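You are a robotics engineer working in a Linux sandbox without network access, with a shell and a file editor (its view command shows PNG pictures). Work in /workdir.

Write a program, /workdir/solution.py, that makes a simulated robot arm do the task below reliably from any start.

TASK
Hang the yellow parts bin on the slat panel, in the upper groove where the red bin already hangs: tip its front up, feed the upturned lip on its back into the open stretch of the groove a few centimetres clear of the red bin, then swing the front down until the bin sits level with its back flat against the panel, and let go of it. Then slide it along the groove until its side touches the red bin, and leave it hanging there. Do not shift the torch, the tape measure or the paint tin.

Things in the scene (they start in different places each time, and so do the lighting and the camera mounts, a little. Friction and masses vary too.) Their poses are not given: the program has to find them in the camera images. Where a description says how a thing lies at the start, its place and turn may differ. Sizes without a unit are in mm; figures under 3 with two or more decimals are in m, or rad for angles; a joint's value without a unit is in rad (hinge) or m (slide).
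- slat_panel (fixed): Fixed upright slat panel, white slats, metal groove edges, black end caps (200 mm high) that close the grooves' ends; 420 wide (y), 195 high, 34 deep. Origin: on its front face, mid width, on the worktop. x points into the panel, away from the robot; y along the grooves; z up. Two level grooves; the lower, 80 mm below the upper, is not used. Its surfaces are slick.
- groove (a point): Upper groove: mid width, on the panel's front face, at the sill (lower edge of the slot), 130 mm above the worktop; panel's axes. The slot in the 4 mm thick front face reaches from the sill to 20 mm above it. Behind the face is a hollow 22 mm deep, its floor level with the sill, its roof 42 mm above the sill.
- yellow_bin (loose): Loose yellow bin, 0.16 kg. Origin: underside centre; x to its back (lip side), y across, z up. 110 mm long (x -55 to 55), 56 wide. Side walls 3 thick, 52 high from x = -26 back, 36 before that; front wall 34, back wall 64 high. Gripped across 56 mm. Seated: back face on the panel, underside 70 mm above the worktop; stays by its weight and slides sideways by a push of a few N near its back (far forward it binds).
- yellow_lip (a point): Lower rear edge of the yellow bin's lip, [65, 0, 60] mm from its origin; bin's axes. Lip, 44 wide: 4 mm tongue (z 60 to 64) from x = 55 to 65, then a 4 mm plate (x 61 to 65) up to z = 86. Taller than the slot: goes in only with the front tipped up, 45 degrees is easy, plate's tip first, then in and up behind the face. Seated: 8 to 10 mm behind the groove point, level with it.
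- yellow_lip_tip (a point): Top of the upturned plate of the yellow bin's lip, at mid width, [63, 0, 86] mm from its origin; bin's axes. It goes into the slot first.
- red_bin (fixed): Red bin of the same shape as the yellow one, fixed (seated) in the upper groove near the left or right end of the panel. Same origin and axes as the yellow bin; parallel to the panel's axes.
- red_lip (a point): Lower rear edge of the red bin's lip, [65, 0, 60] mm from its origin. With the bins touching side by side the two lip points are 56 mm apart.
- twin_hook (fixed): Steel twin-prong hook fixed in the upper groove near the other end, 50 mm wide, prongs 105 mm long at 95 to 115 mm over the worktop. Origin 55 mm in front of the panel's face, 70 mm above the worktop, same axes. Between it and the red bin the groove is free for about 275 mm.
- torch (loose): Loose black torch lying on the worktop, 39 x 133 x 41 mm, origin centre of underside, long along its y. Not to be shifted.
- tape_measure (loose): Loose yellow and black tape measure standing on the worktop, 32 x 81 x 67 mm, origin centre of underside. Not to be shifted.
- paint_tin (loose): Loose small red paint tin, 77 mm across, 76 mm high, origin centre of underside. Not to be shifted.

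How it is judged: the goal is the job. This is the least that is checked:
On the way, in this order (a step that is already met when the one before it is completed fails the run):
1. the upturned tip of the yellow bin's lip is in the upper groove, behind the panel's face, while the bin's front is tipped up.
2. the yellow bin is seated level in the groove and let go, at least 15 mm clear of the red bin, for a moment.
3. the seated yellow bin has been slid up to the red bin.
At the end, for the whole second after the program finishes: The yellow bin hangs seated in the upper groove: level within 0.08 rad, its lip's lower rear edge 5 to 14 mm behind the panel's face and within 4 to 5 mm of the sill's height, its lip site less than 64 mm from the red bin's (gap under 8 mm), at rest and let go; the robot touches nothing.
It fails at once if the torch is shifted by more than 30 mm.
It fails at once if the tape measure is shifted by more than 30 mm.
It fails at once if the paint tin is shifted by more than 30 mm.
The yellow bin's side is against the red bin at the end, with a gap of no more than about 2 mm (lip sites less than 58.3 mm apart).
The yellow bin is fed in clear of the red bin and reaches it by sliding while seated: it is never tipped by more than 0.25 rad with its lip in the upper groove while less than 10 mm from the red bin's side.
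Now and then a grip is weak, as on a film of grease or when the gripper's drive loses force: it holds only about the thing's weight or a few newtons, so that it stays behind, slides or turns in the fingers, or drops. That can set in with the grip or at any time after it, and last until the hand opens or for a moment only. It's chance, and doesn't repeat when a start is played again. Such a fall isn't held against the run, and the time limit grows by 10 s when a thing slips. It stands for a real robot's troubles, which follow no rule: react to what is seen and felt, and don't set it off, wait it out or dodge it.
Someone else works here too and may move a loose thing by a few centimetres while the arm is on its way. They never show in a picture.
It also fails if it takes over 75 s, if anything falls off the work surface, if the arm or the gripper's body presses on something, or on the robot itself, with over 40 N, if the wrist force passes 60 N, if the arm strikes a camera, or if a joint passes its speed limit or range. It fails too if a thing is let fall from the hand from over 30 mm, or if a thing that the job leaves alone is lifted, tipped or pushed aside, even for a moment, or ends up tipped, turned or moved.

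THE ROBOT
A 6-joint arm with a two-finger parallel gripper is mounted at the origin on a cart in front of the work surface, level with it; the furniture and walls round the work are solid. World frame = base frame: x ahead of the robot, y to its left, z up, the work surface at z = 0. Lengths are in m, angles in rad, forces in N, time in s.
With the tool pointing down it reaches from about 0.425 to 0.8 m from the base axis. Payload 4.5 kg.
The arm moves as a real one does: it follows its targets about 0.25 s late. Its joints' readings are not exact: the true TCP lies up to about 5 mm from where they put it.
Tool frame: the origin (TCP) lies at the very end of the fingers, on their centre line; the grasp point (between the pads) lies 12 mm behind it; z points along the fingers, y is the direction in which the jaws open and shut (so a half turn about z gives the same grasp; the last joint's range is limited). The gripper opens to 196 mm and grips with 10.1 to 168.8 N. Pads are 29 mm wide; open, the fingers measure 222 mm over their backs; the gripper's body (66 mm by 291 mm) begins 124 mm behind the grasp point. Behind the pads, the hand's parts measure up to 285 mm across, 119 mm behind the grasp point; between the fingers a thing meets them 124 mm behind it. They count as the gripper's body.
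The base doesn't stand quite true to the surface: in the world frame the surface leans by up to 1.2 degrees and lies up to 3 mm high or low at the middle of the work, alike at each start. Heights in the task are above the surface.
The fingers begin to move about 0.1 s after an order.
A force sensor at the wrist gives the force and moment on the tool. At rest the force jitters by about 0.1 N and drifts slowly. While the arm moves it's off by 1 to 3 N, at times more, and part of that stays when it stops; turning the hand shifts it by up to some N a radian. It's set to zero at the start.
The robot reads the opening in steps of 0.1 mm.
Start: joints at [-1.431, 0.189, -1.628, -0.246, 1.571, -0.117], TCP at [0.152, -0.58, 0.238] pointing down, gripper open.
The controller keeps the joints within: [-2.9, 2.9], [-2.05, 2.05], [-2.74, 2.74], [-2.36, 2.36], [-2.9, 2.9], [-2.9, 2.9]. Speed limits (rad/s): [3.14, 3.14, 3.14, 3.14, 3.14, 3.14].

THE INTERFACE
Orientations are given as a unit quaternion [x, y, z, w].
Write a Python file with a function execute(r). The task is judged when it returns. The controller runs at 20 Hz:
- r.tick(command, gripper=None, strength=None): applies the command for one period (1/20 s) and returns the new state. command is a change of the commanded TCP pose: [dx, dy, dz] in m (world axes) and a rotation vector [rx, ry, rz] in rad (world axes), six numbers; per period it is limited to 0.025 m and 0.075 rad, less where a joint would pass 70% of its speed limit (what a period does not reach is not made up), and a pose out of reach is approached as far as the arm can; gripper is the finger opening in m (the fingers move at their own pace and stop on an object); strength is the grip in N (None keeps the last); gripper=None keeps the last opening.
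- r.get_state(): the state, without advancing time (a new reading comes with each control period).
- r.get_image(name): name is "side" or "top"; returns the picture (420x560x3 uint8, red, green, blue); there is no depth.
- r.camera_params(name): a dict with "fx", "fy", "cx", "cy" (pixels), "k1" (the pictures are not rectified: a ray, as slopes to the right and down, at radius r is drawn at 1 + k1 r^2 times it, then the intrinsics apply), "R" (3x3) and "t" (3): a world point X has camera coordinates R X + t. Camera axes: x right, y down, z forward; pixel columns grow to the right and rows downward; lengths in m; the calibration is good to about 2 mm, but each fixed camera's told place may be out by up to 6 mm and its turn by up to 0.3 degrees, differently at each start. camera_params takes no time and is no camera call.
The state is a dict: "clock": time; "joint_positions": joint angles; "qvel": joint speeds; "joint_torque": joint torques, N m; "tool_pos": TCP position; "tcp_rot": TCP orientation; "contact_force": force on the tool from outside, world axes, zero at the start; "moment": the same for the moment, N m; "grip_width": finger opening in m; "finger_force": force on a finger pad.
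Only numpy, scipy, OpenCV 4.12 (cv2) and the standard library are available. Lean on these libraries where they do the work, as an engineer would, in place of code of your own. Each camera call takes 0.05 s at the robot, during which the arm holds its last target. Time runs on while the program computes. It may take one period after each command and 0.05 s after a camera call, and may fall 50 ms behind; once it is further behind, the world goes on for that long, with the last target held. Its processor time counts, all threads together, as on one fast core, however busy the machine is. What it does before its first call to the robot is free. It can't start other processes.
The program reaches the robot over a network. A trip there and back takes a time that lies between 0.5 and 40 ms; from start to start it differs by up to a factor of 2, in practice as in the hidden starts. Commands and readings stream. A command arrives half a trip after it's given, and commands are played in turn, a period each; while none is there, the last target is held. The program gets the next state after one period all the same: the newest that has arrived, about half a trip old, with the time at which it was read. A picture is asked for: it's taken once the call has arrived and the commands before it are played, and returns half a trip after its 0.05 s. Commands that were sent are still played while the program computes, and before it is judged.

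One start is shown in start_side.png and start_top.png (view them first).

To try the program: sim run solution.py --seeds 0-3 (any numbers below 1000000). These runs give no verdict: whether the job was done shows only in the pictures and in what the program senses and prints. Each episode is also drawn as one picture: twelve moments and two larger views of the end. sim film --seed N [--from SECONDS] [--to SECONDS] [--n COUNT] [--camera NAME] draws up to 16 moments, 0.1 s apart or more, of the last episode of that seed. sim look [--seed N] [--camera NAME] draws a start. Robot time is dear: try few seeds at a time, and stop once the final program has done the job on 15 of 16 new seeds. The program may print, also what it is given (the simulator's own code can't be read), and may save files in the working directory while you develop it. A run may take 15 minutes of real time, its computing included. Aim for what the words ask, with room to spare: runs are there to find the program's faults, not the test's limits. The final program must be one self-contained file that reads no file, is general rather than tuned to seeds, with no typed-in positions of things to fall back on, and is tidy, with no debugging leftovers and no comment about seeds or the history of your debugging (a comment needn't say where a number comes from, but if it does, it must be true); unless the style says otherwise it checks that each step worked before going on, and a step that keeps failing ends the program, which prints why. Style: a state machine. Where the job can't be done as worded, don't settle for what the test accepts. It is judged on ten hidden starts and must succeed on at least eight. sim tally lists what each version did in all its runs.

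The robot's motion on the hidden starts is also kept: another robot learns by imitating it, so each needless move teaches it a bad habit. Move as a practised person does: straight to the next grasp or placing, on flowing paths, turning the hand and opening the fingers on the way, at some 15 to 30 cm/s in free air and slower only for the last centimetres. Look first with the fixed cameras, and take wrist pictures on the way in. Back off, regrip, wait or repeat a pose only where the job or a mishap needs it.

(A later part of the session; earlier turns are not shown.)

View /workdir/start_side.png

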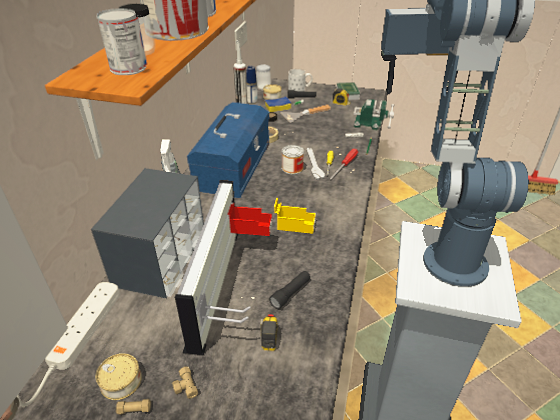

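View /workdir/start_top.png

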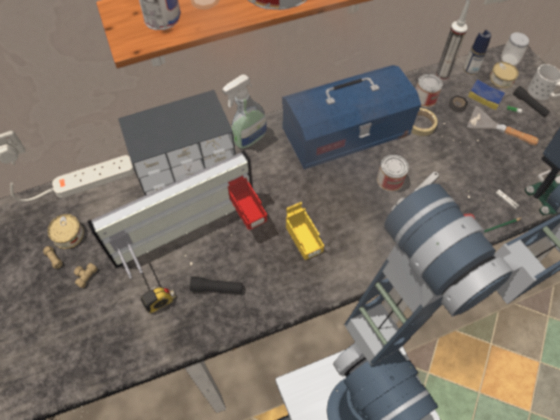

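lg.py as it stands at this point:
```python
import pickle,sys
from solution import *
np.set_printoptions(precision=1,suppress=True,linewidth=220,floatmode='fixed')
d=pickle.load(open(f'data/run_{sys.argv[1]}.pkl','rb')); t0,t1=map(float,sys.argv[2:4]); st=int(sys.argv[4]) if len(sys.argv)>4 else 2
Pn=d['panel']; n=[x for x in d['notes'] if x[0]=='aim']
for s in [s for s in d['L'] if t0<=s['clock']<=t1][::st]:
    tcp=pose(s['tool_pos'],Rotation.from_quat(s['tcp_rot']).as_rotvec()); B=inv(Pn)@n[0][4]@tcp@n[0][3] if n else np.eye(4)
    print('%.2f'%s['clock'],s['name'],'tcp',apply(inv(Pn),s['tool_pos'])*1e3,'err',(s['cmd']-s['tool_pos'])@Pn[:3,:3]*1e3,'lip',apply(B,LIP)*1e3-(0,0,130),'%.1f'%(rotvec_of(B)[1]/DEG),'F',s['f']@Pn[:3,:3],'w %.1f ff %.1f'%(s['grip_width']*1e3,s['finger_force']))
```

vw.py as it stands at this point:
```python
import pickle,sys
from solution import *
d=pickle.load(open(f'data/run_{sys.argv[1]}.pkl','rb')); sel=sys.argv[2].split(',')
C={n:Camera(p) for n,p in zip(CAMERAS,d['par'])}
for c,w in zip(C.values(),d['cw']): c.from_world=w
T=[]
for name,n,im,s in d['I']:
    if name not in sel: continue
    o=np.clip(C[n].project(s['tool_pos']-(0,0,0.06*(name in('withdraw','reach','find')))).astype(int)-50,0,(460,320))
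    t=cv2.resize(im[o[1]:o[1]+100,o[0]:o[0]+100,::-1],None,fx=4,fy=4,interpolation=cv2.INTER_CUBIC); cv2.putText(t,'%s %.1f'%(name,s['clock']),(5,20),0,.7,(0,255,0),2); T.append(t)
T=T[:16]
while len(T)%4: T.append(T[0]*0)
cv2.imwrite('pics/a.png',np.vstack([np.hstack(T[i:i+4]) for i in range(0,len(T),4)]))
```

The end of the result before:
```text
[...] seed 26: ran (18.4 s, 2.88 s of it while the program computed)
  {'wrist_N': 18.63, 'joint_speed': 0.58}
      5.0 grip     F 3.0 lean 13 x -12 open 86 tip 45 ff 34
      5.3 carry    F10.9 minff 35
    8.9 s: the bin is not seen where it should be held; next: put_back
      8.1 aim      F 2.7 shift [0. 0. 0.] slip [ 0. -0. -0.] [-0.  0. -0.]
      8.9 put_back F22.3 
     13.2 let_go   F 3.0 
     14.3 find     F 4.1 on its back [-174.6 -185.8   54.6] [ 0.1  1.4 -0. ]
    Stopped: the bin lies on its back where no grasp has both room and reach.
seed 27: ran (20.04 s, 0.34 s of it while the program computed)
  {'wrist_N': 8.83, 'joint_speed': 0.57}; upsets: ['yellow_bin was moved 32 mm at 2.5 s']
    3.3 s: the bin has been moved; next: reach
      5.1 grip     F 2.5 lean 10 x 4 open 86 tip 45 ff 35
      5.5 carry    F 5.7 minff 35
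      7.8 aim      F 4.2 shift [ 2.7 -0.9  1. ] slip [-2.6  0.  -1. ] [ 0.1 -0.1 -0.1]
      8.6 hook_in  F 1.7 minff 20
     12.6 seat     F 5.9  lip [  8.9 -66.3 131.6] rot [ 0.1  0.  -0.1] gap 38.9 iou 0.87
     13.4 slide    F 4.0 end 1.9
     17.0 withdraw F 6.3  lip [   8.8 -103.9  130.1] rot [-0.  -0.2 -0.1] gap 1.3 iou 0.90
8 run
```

```bash
cd /workdir; ls -t data/run_* | head -8 | while read f; do python3 -c "
import pickle,sys,numpy as np
d=pickle.load(open('$f','rb'));n=[x[0] for x in d['notes']]
if 'put_back' in n: print('$f',d['ry'],d['panel'][:3,3],[(np.linalg.inv(d['panel'])@x[1])[:2,[0,3]].round(3).tolist() for x in d['notes'][:3]])"; done; sim film --seed 20 --from 5.8 --to 9 --n 12; sim film --seed 26 --from 5.3 --to 8.5 --n 12
```

```text
data/run_1284596.pkl 0.16450282681410755 [ 0.60542857  0.11693266 -0.00223119] [[[0.997, -0.13], [-0.076, -0.185]], [[0.997, -0.13], [-0.076, -0.185]], [[0.997, -0.13], [-0.076, -0.185]]]
data/run_1294444.pkl 0.1578285583455639 [5.87407285e-01 4.11468961e-02 4.68102771e-05] [[[0.905, -0.104], [0.425, -0.206]], [[0.906, -0.125], [0.423, -0.191]], [[0.906, -0.125], [0.423, -0.191]]]
picture: /workdir/pics/part_2_20.png
picture: /workdir/pics/part_3_26.png
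```

View /workdir/pics/part_2_20.png

```bash
cd /workdir; python3 lg.py 1294444 5.8 7.6 2 | cut -c1-62,95-; python3 lg.py 1284596 5.3 7.2 2 | cut -c1-62,95-; python3 vw.py 1294444 reach,aim,find; cp pics/a.png pics/b.png; python3 vw.py 1284596 reach,aim,find
```

View /workdir/pics/b.png

View /workdir/pics/a.png

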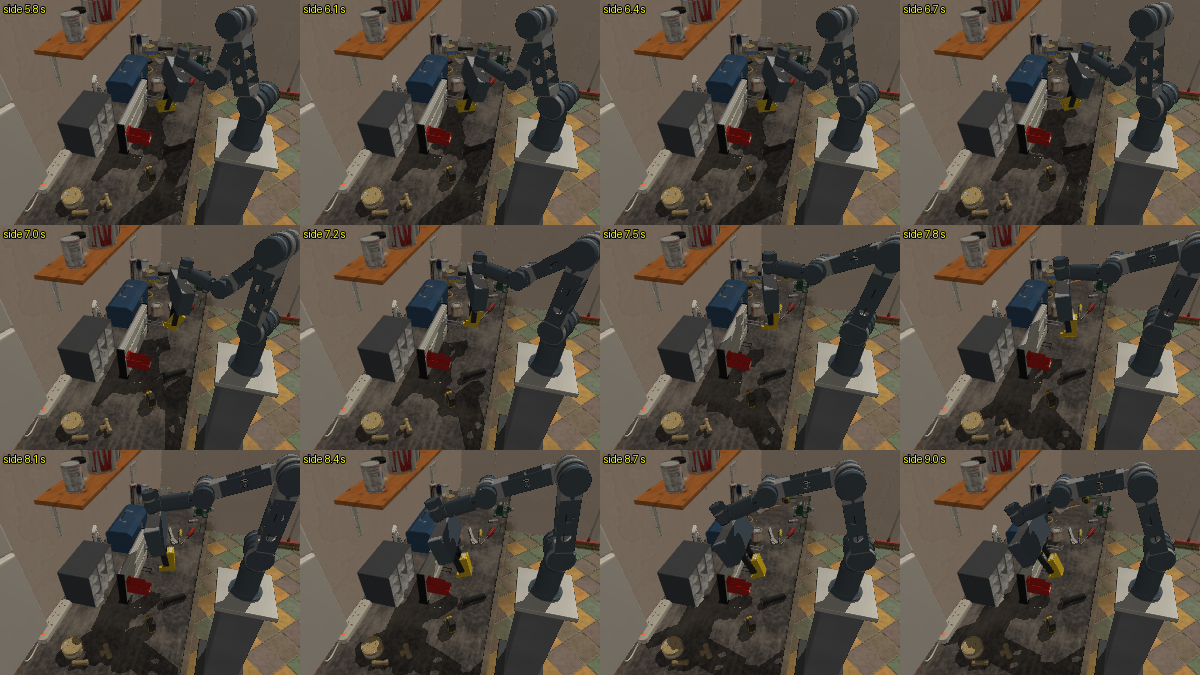

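```text
6.21 carry tcp [-118.8 -188.4   22.0] err [-1.9  0.4  0.5] lip[-1.0  0.2  4.6] w 55.9 ff 35.0
6.31 carry tcp [-118.9 -188.4   22.0] err [-7.1  0.4  5.9] lip[ 1.6 -0.3  0.4] w 55.9 ff 34.9
6.41 carry tcp [-121.5 -188.0   22.6] err [-13.7   0.0  15.5]  F [ 0.6  0.0 -3.5] w 55.9 ff 34.9
6.51 carry tcp [-125.9 -188.1   27.2] err [-21.4   0.2  26.2]  F [ 1.1 -0.3 -4.0] w 55.9 ff 34.9
6.61 carry tcp [-133.8 -188.4   35.1] err [-26.0   0.4  39.1]  F [  2.6  -1.6 -11.9] w 55.8 ff 35.0
6.71 carry tcp [-143.7 -189.2   47.9] err [-23.2   1.2  48.5]  F [  0.0  -1.8 -11.4] w 55.8 ff 35.0
6.81 carry tcp [-153.5 -188.8   64.1] err [-12.5   0.8  52.0]  F [  1.1   0.2 -11.2] w 55.8 ff 35.0
6.91 carry tcp [-159.8 -188.8   81.9] err [-0.9  3.9 50.1] lip[  0.5   1.6 -10.6] w 55.8 ff 35.0
7.01 carry tcp [-161.4 -188.2   99.5] err [ 3.8 16.2 44.2] lip[ 2.3  1.2 -8.5] w 55.8 ff 35.0
7.11 carry tcp [-161.8 -185.7  115.1] err [ 5.1 32.7 36.1] lip-6.6 -5.6 -9.2] w 55.8 ff 35.0
7.21 carry tcp [-159.9 -177.4  129.6] err [ 2.7 46.1 26.2] lip-1.1 -7.0 -5.4] w 55.8 ff 35.0
7.31 carry tcp [-157.7 -161.4  140.7] err [-0.9 53.2 17.7] lip-0.8 -1.2 -4.2] w 55.9 ff 34.8
7.41 carry tcp [-158.3 -143.4  147.7] err [-2.2 59.1 12.0] lip-1.7  0.1 -4.2] w 55.9 ff 35.0
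7.51 carry tcp [-158.0 -120.6  153.0] err [-4.9 60.7  7.0] lip.5 0.2 0.2] w 55.9 ff 34.6
5.57 carry tcp [-138.7 -185.0   22.2] err [-1.7  0.5  0.6] lip-1.5  1.2  5.2] w 56.1 ff 34.9
5.67 carry tcp [-138.8 -185.0   22.2] err [-6.9  0.5  6.1] lip1.4 0.1 0.6] w 56.1 ff 34.9
5.77 carry tcp [-141.4 -184.4   22.9] err [-13.1  -0.1  15.9]  [ 1.2  0.7 -3.5] w 56.1 ff 34.9
5.87 carry tcp [-145.7 -184.6   27.6] err [-19.6   0.2  27.6]  [ 0.4  0.1 -2.2] w 56.1 ff 34.9
5.97 carry tcp [-152.9 -184.6   35.9] err [-21.5   0.1  40.2]  [ 1.0  0.8 -9.5] w 55.8 ff 35.0
6.07 carry tcp [-161.1 -184.5   49.2] err [-17.0   0.0  46.7]  [  0.7  -0.4 -10.9] w 55.8 ff 35.0
6.17 carry tcp [-168.4 -184.4   65.3] err [-9.0 -0.0 51.1] lip 0.9   1.0 -10.7] w 55.8 ff 35.0
6.27 carry tcp [-172.8 -184.8   82.7] err [ 0.4  0.3 56.1] lip0.1  1.8 -8.7] w 55.8 ff 35.0
6.37 carry tcp [-173.1 -185.4  101.4] err [ 9.6  2.9 61.3] lip5.0  0.5 -9.5] w 55.8 ff 35.0
6.47 carry tcp [-170.8 -185.8  120.9] err [16.9 13.7 65.4] lip5.4 -0.8 -8.1] w 55.8 ff 35.0
6.57 carry tcp [-164.8 -184.2  142.6] err [17.3 30.5 59.5] lip4.6 -3.7 -8.7] w 55.8 ff 35.0
6.67 carry tcp [-157.1 -176.9  165.1] err [13.0 44.4 45.9] lip-4.4 -5.5 -6.3] w 55.9 ff 35.0
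6.77 carry tcp [-150.4 -163.0  184.5] err [ 8.0 53.8 31.9] lip 1.2 -0.8 -1.4] w 55.9 ff 34.8
6.87 carry tcp [-144.9 -143.0  199.6] err [ 3.1 58.1 19.5] lip-0.1  1.0 -2.8] w 55.9 ff 34.8
6.97 carry tcp [-142.7 -121.6  208.6] err [ 0.8 61.7 11.4] lip 0.9 -0.3 -1.7] w 55.9 ff 34.8
7.07 carry tcp [-141.7  -98.5  214.1] err [-0.9 63.6  5.5] lip 2.1 -0.9  0.6] w 55.9 ff 34.8
7.17 carry tcp [-141.5  -74.6  217.1] err [-1.8 64.3  1.2] lip5  0.3 -1.0] w 55.9 ff 34.8
```

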